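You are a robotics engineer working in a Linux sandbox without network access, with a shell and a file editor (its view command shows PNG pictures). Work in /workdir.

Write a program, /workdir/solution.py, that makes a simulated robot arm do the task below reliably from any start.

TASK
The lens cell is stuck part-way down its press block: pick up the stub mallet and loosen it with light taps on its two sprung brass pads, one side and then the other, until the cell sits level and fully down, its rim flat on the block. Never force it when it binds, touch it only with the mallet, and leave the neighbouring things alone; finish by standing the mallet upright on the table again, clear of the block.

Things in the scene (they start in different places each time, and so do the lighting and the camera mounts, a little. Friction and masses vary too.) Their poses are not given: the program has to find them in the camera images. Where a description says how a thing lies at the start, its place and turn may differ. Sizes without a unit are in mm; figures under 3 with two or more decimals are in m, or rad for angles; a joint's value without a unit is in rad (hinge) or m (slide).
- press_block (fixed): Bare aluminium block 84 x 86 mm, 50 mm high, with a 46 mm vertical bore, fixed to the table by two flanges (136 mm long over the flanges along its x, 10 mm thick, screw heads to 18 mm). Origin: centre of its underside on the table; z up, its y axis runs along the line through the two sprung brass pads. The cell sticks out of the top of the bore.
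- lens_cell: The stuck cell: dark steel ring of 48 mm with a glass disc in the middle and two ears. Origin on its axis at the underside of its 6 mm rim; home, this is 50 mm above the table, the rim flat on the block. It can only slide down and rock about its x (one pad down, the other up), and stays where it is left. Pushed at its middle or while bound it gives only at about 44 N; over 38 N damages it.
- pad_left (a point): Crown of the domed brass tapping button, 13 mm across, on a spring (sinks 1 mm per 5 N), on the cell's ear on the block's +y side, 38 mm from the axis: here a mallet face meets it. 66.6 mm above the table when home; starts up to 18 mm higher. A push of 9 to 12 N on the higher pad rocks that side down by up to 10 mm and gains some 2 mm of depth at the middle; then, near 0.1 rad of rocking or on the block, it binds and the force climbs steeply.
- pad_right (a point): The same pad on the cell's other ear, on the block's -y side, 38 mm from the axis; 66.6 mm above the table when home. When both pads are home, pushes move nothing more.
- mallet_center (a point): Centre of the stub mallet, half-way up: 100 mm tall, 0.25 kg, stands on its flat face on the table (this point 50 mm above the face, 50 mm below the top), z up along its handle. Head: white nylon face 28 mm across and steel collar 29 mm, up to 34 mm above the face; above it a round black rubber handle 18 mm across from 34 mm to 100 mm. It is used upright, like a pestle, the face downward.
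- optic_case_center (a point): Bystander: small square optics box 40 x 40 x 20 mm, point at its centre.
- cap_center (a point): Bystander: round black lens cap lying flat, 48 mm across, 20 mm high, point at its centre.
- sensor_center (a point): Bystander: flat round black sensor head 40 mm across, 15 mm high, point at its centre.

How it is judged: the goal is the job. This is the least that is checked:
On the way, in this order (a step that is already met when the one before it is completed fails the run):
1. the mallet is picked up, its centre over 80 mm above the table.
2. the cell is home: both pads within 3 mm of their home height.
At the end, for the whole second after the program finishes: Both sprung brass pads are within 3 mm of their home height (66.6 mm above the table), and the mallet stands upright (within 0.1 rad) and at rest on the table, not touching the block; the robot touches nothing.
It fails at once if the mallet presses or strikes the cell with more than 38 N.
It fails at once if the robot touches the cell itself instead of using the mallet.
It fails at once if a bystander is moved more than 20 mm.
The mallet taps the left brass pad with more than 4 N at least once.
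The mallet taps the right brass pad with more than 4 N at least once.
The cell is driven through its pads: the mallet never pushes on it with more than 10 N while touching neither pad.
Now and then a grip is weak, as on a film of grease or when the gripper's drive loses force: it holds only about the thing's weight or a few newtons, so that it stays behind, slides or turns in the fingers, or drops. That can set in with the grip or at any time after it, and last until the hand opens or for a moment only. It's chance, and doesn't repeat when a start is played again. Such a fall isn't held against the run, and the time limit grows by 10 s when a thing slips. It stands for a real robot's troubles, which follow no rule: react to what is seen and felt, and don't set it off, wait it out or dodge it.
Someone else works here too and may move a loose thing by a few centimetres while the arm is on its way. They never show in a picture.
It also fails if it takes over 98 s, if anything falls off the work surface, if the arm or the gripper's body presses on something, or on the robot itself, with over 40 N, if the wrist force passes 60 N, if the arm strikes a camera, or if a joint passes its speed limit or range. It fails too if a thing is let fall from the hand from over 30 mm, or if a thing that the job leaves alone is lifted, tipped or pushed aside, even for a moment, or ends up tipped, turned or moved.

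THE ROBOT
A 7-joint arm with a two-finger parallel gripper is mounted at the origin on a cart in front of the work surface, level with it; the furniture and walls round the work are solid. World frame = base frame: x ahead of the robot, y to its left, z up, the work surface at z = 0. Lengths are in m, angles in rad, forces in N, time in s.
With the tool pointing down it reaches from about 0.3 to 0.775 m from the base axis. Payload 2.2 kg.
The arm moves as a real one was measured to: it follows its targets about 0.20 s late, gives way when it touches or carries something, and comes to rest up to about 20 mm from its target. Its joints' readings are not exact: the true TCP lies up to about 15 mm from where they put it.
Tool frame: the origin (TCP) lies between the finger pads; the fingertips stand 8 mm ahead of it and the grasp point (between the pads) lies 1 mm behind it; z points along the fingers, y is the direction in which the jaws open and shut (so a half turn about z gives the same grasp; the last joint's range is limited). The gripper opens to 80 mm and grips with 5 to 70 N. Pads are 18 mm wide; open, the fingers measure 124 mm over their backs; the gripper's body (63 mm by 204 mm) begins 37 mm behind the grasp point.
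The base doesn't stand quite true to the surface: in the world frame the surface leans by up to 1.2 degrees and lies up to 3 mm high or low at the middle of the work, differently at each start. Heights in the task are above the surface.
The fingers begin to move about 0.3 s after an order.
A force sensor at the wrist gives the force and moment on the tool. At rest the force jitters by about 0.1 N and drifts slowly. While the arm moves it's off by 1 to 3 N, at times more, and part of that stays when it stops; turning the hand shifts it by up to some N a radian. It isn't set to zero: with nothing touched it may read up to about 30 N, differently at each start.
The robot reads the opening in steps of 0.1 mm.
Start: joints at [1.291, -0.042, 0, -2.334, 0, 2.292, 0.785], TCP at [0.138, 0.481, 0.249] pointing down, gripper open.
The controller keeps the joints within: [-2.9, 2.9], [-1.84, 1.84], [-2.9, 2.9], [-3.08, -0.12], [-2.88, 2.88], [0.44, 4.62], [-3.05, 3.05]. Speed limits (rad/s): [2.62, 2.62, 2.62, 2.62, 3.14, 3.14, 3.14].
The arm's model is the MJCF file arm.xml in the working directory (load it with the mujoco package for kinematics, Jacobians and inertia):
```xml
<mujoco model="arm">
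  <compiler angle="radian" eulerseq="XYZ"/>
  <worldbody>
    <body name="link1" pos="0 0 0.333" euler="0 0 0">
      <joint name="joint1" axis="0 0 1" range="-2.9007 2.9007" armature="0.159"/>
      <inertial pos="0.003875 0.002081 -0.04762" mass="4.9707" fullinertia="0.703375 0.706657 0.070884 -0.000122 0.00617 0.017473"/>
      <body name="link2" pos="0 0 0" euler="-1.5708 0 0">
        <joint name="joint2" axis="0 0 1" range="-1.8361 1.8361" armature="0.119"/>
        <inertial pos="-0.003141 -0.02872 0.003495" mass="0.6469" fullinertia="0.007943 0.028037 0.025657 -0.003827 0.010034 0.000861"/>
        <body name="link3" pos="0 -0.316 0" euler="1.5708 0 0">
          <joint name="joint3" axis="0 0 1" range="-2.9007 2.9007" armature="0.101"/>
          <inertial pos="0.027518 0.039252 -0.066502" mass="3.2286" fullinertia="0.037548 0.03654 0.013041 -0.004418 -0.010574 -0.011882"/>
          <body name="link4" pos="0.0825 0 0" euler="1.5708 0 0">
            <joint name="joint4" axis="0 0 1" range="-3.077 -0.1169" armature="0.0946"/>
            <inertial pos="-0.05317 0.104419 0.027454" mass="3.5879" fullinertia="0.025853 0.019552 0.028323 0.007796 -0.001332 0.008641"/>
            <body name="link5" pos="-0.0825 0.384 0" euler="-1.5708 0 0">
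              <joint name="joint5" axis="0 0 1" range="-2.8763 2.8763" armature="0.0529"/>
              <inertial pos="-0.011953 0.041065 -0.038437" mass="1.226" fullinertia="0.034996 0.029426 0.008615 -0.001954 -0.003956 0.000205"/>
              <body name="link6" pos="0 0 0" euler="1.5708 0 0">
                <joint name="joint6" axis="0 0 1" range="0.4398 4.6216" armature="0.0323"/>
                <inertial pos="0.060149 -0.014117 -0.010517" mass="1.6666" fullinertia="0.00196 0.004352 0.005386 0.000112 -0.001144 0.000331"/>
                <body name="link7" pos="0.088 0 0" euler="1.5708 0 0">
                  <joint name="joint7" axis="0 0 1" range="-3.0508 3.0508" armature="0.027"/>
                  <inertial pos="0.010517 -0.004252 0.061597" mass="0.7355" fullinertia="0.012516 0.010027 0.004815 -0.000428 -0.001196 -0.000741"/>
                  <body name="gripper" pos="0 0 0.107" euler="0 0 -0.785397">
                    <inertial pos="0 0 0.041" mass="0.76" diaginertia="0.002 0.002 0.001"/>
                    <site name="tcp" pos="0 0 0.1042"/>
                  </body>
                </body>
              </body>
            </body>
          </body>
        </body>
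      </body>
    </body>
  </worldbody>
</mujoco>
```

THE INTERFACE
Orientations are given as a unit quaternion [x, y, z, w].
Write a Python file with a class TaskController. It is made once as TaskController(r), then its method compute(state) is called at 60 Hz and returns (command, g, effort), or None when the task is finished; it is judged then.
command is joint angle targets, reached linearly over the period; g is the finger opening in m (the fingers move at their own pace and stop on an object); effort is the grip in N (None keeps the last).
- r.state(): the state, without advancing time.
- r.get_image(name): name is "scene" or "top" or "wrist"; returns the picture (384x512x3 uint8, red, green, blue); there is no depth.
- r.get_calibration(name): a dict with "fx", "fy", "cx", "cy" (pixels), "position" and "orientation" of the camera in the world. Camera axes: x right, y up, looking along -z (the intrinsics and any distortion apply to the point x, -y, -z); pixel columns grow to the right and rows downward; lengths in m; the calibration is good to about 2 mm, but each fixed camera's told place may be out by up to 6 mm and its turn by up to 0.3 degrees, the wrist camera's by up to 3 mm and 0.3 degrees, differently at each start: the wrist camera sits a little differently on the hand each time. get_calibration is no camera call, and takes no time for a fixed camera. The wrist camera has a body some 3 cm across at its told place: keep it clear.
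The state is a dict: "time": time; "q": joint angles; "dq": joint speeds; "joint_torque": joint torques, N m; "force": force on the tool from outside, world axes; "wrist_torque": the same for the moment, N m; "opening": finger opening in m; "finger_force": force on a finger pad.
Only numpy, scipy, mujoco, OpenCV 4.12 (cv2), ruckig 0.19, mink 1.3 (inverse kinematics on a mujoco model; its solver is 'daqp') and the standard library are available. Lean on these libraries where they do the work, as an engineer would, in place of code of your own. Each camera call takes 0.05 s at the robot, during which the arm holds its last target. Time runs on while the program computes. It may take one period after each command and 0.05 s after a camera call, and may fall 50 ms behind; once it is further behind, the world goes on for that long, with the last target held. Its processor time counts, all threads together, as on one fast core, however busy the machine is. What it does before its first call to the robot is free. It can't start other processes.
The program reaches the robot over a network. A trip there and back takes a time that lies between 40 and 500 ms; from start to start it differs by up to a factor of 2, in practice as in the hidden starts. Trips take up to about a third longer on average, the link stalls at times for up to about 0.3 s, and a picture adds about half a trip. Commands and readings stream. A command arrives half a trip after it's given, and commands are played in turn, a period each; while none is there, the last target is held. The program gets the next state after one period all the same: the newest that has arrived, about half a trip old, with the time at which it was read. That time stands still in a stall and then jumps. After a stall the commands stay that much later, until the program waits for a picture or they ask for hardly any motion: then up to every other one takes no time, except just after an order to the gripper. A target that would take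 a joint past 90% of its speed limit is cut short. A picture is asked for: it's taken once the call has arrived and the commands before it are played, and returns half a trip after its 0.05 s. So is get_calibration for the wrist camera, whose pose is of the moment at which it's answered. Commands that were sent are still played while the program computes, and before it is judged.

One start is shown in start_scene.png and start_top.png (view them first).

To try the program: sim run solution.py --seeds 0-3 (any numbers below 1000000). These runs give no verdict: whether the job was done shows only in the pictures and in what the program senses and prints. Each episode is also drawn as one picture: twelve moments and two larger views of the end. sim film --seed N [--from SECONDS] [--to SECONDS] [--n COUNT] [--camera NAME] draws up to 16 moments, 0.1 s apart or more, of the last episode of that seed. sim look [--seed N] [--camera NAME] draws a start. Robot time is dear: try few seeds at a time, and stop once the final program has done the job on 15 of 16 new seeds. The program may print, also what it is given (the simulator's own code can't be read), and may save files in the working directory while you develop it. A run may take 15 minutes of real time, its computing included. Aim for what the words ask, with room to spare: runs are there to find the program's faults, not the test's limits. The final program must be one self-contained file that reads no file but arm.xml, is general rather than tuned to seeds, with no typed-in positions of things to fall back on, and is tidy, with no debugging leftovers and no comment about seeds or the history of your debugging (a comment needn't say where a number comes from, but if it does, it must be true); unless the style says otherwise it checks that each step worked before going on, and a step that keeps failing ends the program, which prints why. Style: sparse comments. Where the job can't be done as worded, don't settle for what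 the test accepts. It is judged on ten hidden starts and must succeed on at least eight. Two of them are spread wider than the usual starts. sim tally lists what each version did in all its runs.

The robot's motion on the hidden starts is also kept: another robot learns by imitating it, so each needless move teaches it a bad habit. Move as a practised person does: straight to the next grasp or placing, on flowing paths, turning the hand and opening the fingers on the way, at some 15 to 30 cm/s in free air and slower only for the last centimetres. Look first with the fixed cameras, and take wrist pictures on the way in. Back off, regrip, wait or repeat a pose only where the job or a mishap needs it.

View /workdir/start_scene.png

View /workdir/start_top.png

```bash
cd /workdir; ls -la; sim --help; sim run --help; sim look --help; sim film --help; nproc; python -V
```

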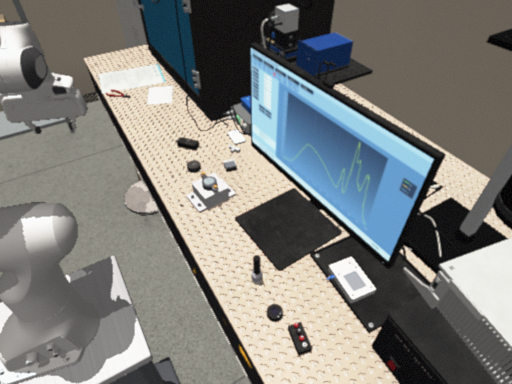

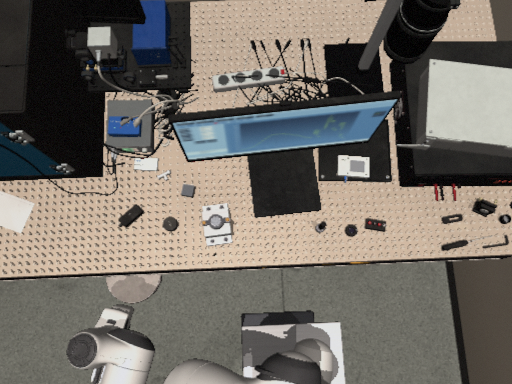

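```text
total 696
drwxr-xr-x  3 agent agent   4096 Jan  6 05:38 .
drwxr-xr-x 23 root  root    4096 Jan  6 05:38 ..
-rw-r--r--  1 agent agent   2539 Jan  1  1970 arm.xml
drwxr-xr-x  2 agent agent   4096 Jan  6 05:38 pics
-rw-r--r--  1 agent agent 340589 Jan  1  1970 start_scene.png
-rw-r--r--  1 agent agent 349499 Jan  1  1970 start_top.png
usage: sim [-h] {run,look,film,tally} ...

positional arguments:
  {run,look,film,tally}

options:
  -h, --help            show this help message and exit
usage: sim run [-h] [--seeds SEEDS] [--film] program

positional arguments:
  program

options:
  -h, --help     show this help message and exit
  --seeds SEEDS
  --film
usage: sim look [-h] [--seed SEED] [--camera CAMERA]

options:
  -h, --help       show this help message and exit
  --seed SEED
  --camera CAMERA
usage: sim film [-h] [--seed SEED] [--from START] [--to STOP] [--n N]
                [--camera CAMERA]

options:
  -h, --help       show this help message and exit
  --seed SEED
  --from START
  --to STOP
  --n N
  --camera CAMERA
4
Python 3.13.15
```

```bash
cd /workdir; mkdir -p d; cat > probe0.py <<'E'
import numpy as np, pickle, time, os
class TaskController:
    def __init__(s, r):
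        s.r=r
        d={}
        print(r.state())
        for n in ['scene','top','wrist']:
            d[n]=r.get_image(n); print(n, r.state()['time']); d[n+'_c']=r.get_calibration(n); print(d[n+'_c'], r.state()['time'])
        d['state']=r.state()
        pickle.dump(d,open('d/start_%d.pkl'%int(time.time()*1000),'wb'))
    def compute(s, st):
        return None
E
time sim run probe0.py --seeds 0-1; ls d pics; sim look --seed 2; sim look --seed 2 --camera top; sim tally
```

```text
seed 0: ran (1.92 s)
  peaks (forces smoothed over 0.04 s; joint_speed as a share of its limit): {'wrist_N': 0.03, 'joint_speed': 0.0}
  printed:
    {'time': 0.0, 'q': array([ 1.29089834e+00, -3.72672738e-02,  1.03353972e-04, -2.33812996e+00,
           -1.26475794e-07,  2.29199120e+00,  7.85403266e-01]), 'dq': array([-1.52532734e-03, -8.81863090e-04, -1.47939531e-03,  7.55704793e-05,
            6.98903152e-04,  2.62311654e-03,  2.51505210e-04]), 'joint_torque': array([ -0.1524885 , -28.04711376,  -0.10939677,  21.52834056,
             0.45089577,   2.57295415,   0.05261095]), 'force': array([  7.22525702,  14.17371127, -23.75925869]), 'wrist_torque': array([ 0.36467925, -0.46197921, -0.16696086]), 'finger_force': 0.0, 'opening': 0.08051799999999999}
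    scene 0.1333
    {'fx': 355.8662470402936, 'fy': 355.8662470402936, 'cx': 255.42760835967763, 'cy': 191.556140385232, 'position': array([ 0.19425686, -0.57949178,  0.80582254]), 'orientation': array([ 0.3827261 , -0.0859252 , -0.23907987,  0.88824457])} 0.1333
    top 0.3083
    {'fx': 464.88558228735366, 'fy': 464.88558228735366, 'cx': 253.8137493046057, 'cy': 194.7264077459559, 'position': array([0.25263471, 0.10689051, 1.53039907]), 'orientation': array([-0.08034479,  0.07359042,  0.70445566, -0.70133543])} 0.3083
    wrist 0.4833
    {'fx': 372.2984284686527, 'fy': 372.2984284686527, 'cx': 253.96890915129498, 'cy': 193.22495222165517, 'position': array([0.17801317, 0.53583099, 0.32973124]), 'orientation': array([-0.15827404,  0.0226232 , -0.13784202,  0.97746463])} 0.575
seed 1: ran (1.76 s)
  peaks (forces smoothed over 0.04 s; joint_speed as a share of its limit): {'wrist_N': 0.04, 'joint_speed': 0.0}
  printed:
    {'time': 0.0, 'q': array([ 1.29090043e+00, -3.72146320e-02,  1.00290815e-04, -2.33810171e+00,
            4.01249993e-07,  2.29200209e+00,  7.85398982e-01]), 'dq': array([-0.00135409, -0.00020877,  0.00146113,  0.00149499,  0.00082979,
            0.00129403,  0.00076519]), 'joint_torque': array([ -0.49258319, -27.62669773,  -0.43192852,  21.78166592,
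             0.52020033,   2.6276978 ,   0.0512261 ]), 'force': array([  2.18992692, -13.30775142,  -6.1211296 ]), 'wrist_torque': array([-0.15444634,  0.03370238, -0.14774612]), 'finger_force': 0.0, 'opening': 0.08051799999999999}
    scene 0.1083
    {'fx': 355.8662470402936, 'fy': 355.8662470402936, 'cx': 255.42760835967763, 'cy': 191.556140385232, 'position': array([ 0.22367064, -0.55120125,  0.8195961 ]), 'orientation': array([ 0.37537564, -0.0907387 , -0.23714194,  0.89141647])} 0.1083
    top 0.2417
    {'fx': 464.88558228735366, 'fy': 464.88558228735366, 'cx': 253.8137493046057, 'cy': 194.7264077459559, 'position': array([0.27714326, 0.1149056 , 1.52784503]), 'orientation': array([-0.06191098,  0.06543659,  0.71075547, -0.69764729])} 0.2417
    wrist 0.375
    {'fx': 372.2984284686527, 'fy': 372.2984284686527, 'cx': 253.96890915129498, 'cy': 193.22495222165517, 'position': array([0.17801811, 0.53583984, 0.32971577]), 'orientation': array([-0.15828141,  0.02262433, -0.13784193,  0.97746342])} 0.4333
2 run
d:
start_1799214162690.pkl
start_1799214162880.pkl

pics:
picture: /workdir/pics/look_1.png
picture: /workdir/pics/look_2.png
version 1, probe0.py: 2 runs, on seeds 0-1; peak wrist force 0 N, highest fall 0 mm, largest shift of a thing to be left alone 0 mm
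The program as it stands hasn't run.

real	0m10.913s
user	0m0.046s
sys	0m0.004s
```

```bash
cd /workdir; sim look --seed 2 --camera wrist; python -c "
import pickle,glob,cv2,numpy as np
f=sorted(glob.glob('d/start*'))
rows=[]
for x in f:
    d=pickle.load(open(x,'rb'))
    rows.append(np.hstack([d[n] for n in ['scene','top','wrist']]))
cv2.imwrite('a.png',np.vstack(rows)[...,::-1])
for i in [1,2,3]: print(cv2.imread('pics/look_%d.png'%i).shape)
"
```

View /workdir/a.png

```text
picture: /workdir/pics/look_3.png
(384, 512, 3)
(384, 512, 3)
(384, 512, 3)
```

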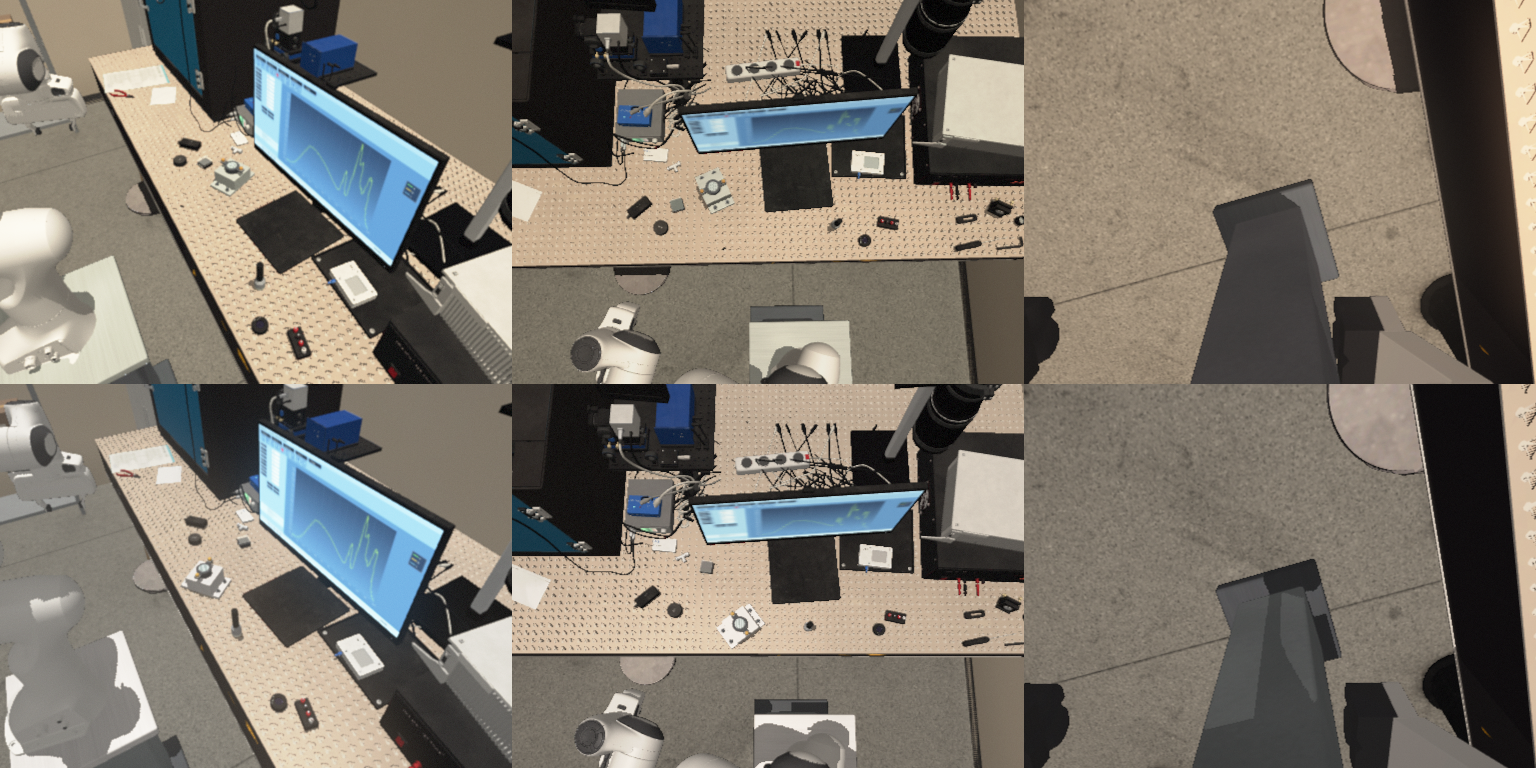

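```bash
cd /workdir; sed -i 's/print(r.state())/pass/; s/; print(n, r.state()\[.time.\])//; s/; print(d\[n+._c.\], r.state()\[.time.\])//' probe0.py; cat probe0.py; sim run probe0.py --seeds 2-17 | grep seed; cat > util.py <<'E'
import pickle,glob,cv2,numpy as np,mujoco
from scipy.spatial.transform import Rotation as Ro
np.set_printoptions(precision=4,suppress=True,linewidth=160)
m=mujoco.MjModel.from_xml_path('arm.xml');dd=mujoco.MjData(m)
def fk(q):
    dd.qpos[:]=q;mujoco.mj_kinematics(m,dd);return dd.site_xpos[0].copy(),dd.site_xmat[0].reshape(3,3).copy()
def proj(c,P):
    R=Ro.from_quat(c['orientation']).as_matrix();v=(np.asarray(P)-c['position'])@R
    return np.stack([c['cx']+c['fx']*v[...,0]/-v[...,2],c['cy']+c['fy']*v[...,1]/v[...,2]],-1)
def ortho(im,c,z,x0=.25,x1=.85,y0=-.5,y1=.6,s=.0015):
    X,Y=np.meshgrid(np.arange(x1,x0,-s),np.arange(y1,y0,-s),indexing='ij')
    uv=proj(c,np.stack([X,Y,X*0+z],-1)).astype('f4')
    return cv2.remap(im,uv[...,0],uv[...,1],cv2.INTER_CUBIC)
def starts(): return [pickle.load(open(x,'rb')) for x in sorted(glob.glob('d/start*'))]
E
python -c "
from util import *
S=starts()
for d in S[:4]:
    p,R=fk(d['state']['q']);c=d['wrist_c']
    print(p,R.T@(c['position']-p)); print(R.T@Ro.from_quat(c['orientation']).as_matrix())
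print(R)
ims=[ortho(d['top'],d['top_c'],0,s=.002) for d in S]
cv2.imwrite('a.png',np.vstack([np.hstack(ims[i:i+3]) for i in range(0,18,3)])[...,::-1])
"
```

View /workdir/a.png

```text
import numpy as np, pickle, time, os
class TaskController:
    def __init__(s, r):
        s.r=r
        d={}
        pass
        for n in ['scene','top','wrist']:
            d[n]=r.get_image(n); d[n+'_c']=r.get_calibration(n)
        d['state']=r.state()
        pickle.dump(d,open('d/start_%d.pkl'%int(time.time()*1000),'wb'))
    def compute(s, st):
        return None
seed 2: ran (1.84 s)
seed 3: ran (1.76 s)
seed 4: ran (1.96 s)
seed 5: ran (2.01 s)
seed 6: ran (2.02 s)
seed 7: ran (1.9 s)
seed 8: ran (1.86 s)
seed 9: ran (1.82 s)
seed 10: ran (1.77 s)
seed 11: ran (1.96 s)
seed 12: ran (1.96 s)
seed 13: ran (1.86 s)
seed 14: ran (1.93 s)
seed 15: ran (1.76 s)
seed 16: ran (1.99 s)
seed 17: ran (1.82 s)
[0.1375 0.4786 0.2452] [ 0.0655  0.0231 -0.0851]
[[-0.0005  0.9516  0.3072]
 [ 1.      0.0003  0.0007]
 [ 0.0006  0.3072 -0.9516]]
[0.1375 0.4786 0.2453] [ 0.0655  0.0231 -0.0851]
[[-0.0005  0.9516  0.3072]
 [ 1.      0.0003  0.0007]
 [ 0.0006  0.3072 -0.9516]]
[0.1375 0.4786 0.2453] [ 0.0655  0.0231 -0.0851]
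[[-0.0005  0.9516  0.3072]
 [ 1.      0.0003  0.0007]
 [ 0.0006  0.3072 -0.9516]]
[0.1375 0.4786 0.2453] [ 0.0655  0.0231 -0.0851]
[[-0.0005  0.9516  0.3072]
 [ 1.      0.0003  0.0007]
 [ 0.0006  0.3072 -0.9516]]
[[ 0.2762  0.9611 -0.0025]
 [ 0.9611 -0.2762 -0.0085]
 [-0.0089 -0.     -1.    ]]
```

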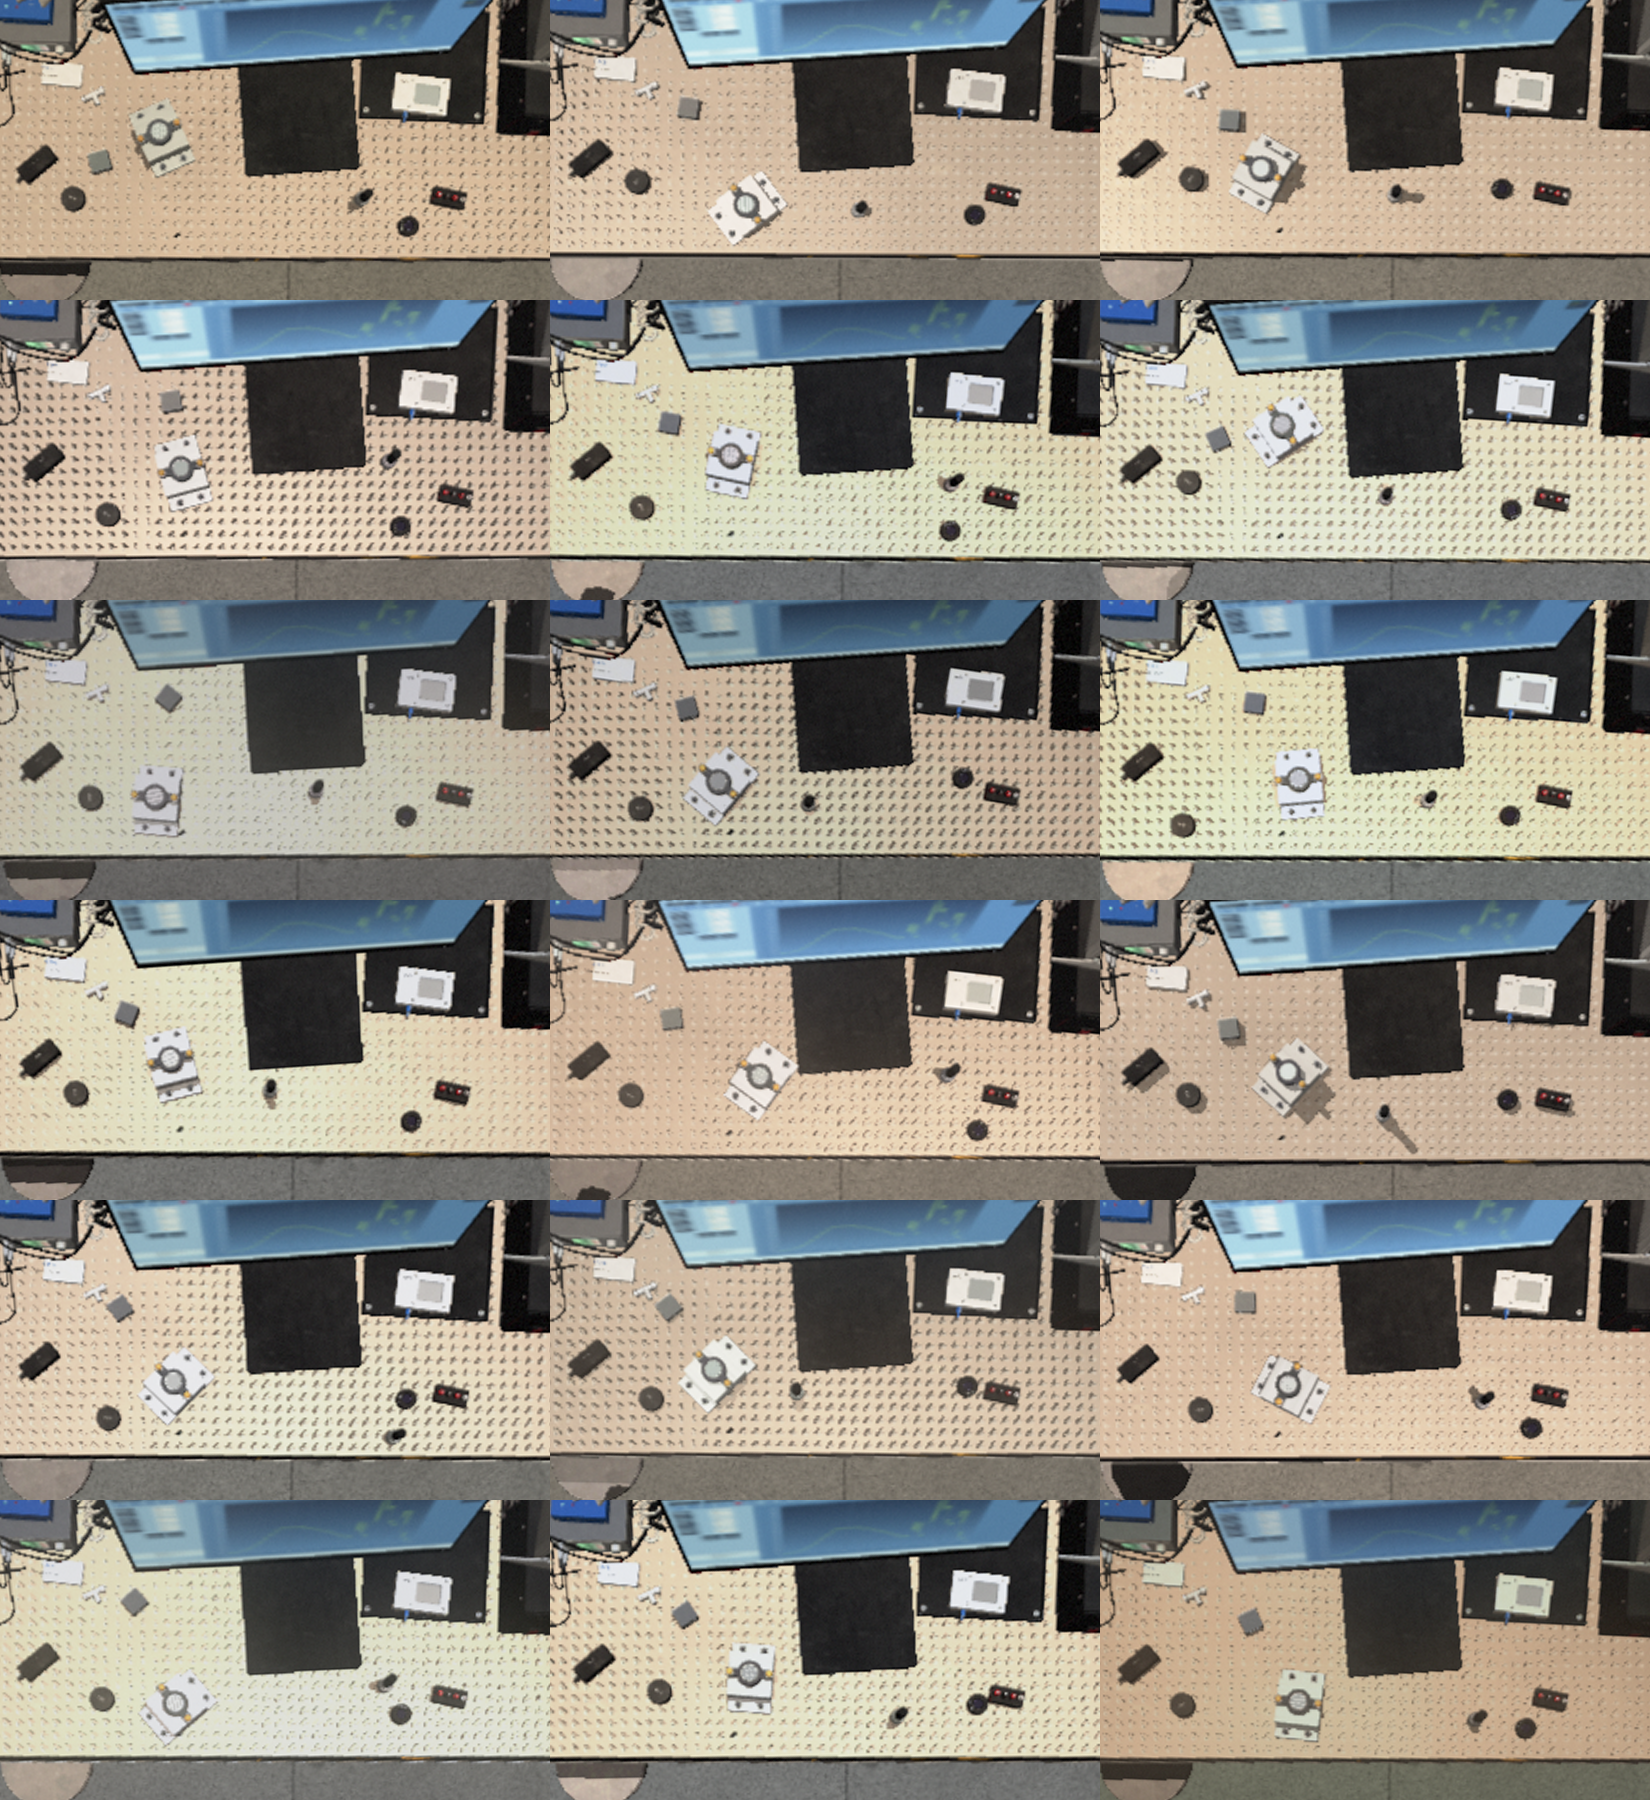

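```bash
cd /workdir; cat >> util.py <<'E'
def ray(c,uv):
    R=Ro.from_quat(c['orientation']).as_matrix();v=R@np.array([(uv[0]-c['cx'])/c['fx'],-(uv[1]-c['cy'])/c['fy'],-1]);return v/np.linalg.norm(v)
def tri(*obs):
    A=0;b=0
    for c,uv in obs:
        v=ray(c,uv);M=np.eye(3)-np.outer(v,v);A=A+M;b=b+M@c['position']
    return np.linalg.solve(A,b)
E
python -c "
from util import *
S=starts();d=S[0]
for a,b in [((253,46),(680-512,110)),((447,158),(916-512,90)),((254,145),(695-512,154)),((392,268),(902-512,138)),((210,121),(611-512,166))]:
    print(tri((d['scene_c'],a),(d['top_c'],b)))
ims=[cv2.resize(d['scene'][110:350,130:330],None,fx=2,fy=2,interpolation=cv2.INTER_CUBIC) for d in S[:16]]
cv2.imwrite('a.png',np.vstack([np.hstack(ims[i:i+4]) for i in range(0,16,4)])[...,::-1])
"
```

View /workdir/a.png

```text
[0.7004 0.32   0.4123]
[ 0.7494 -0.2844  0.4124]
[0.6916 0.3306 0.0617]
[ 0.6931 -0.3142  0.1516]
[0.6594 0.6224 0.0095]
```

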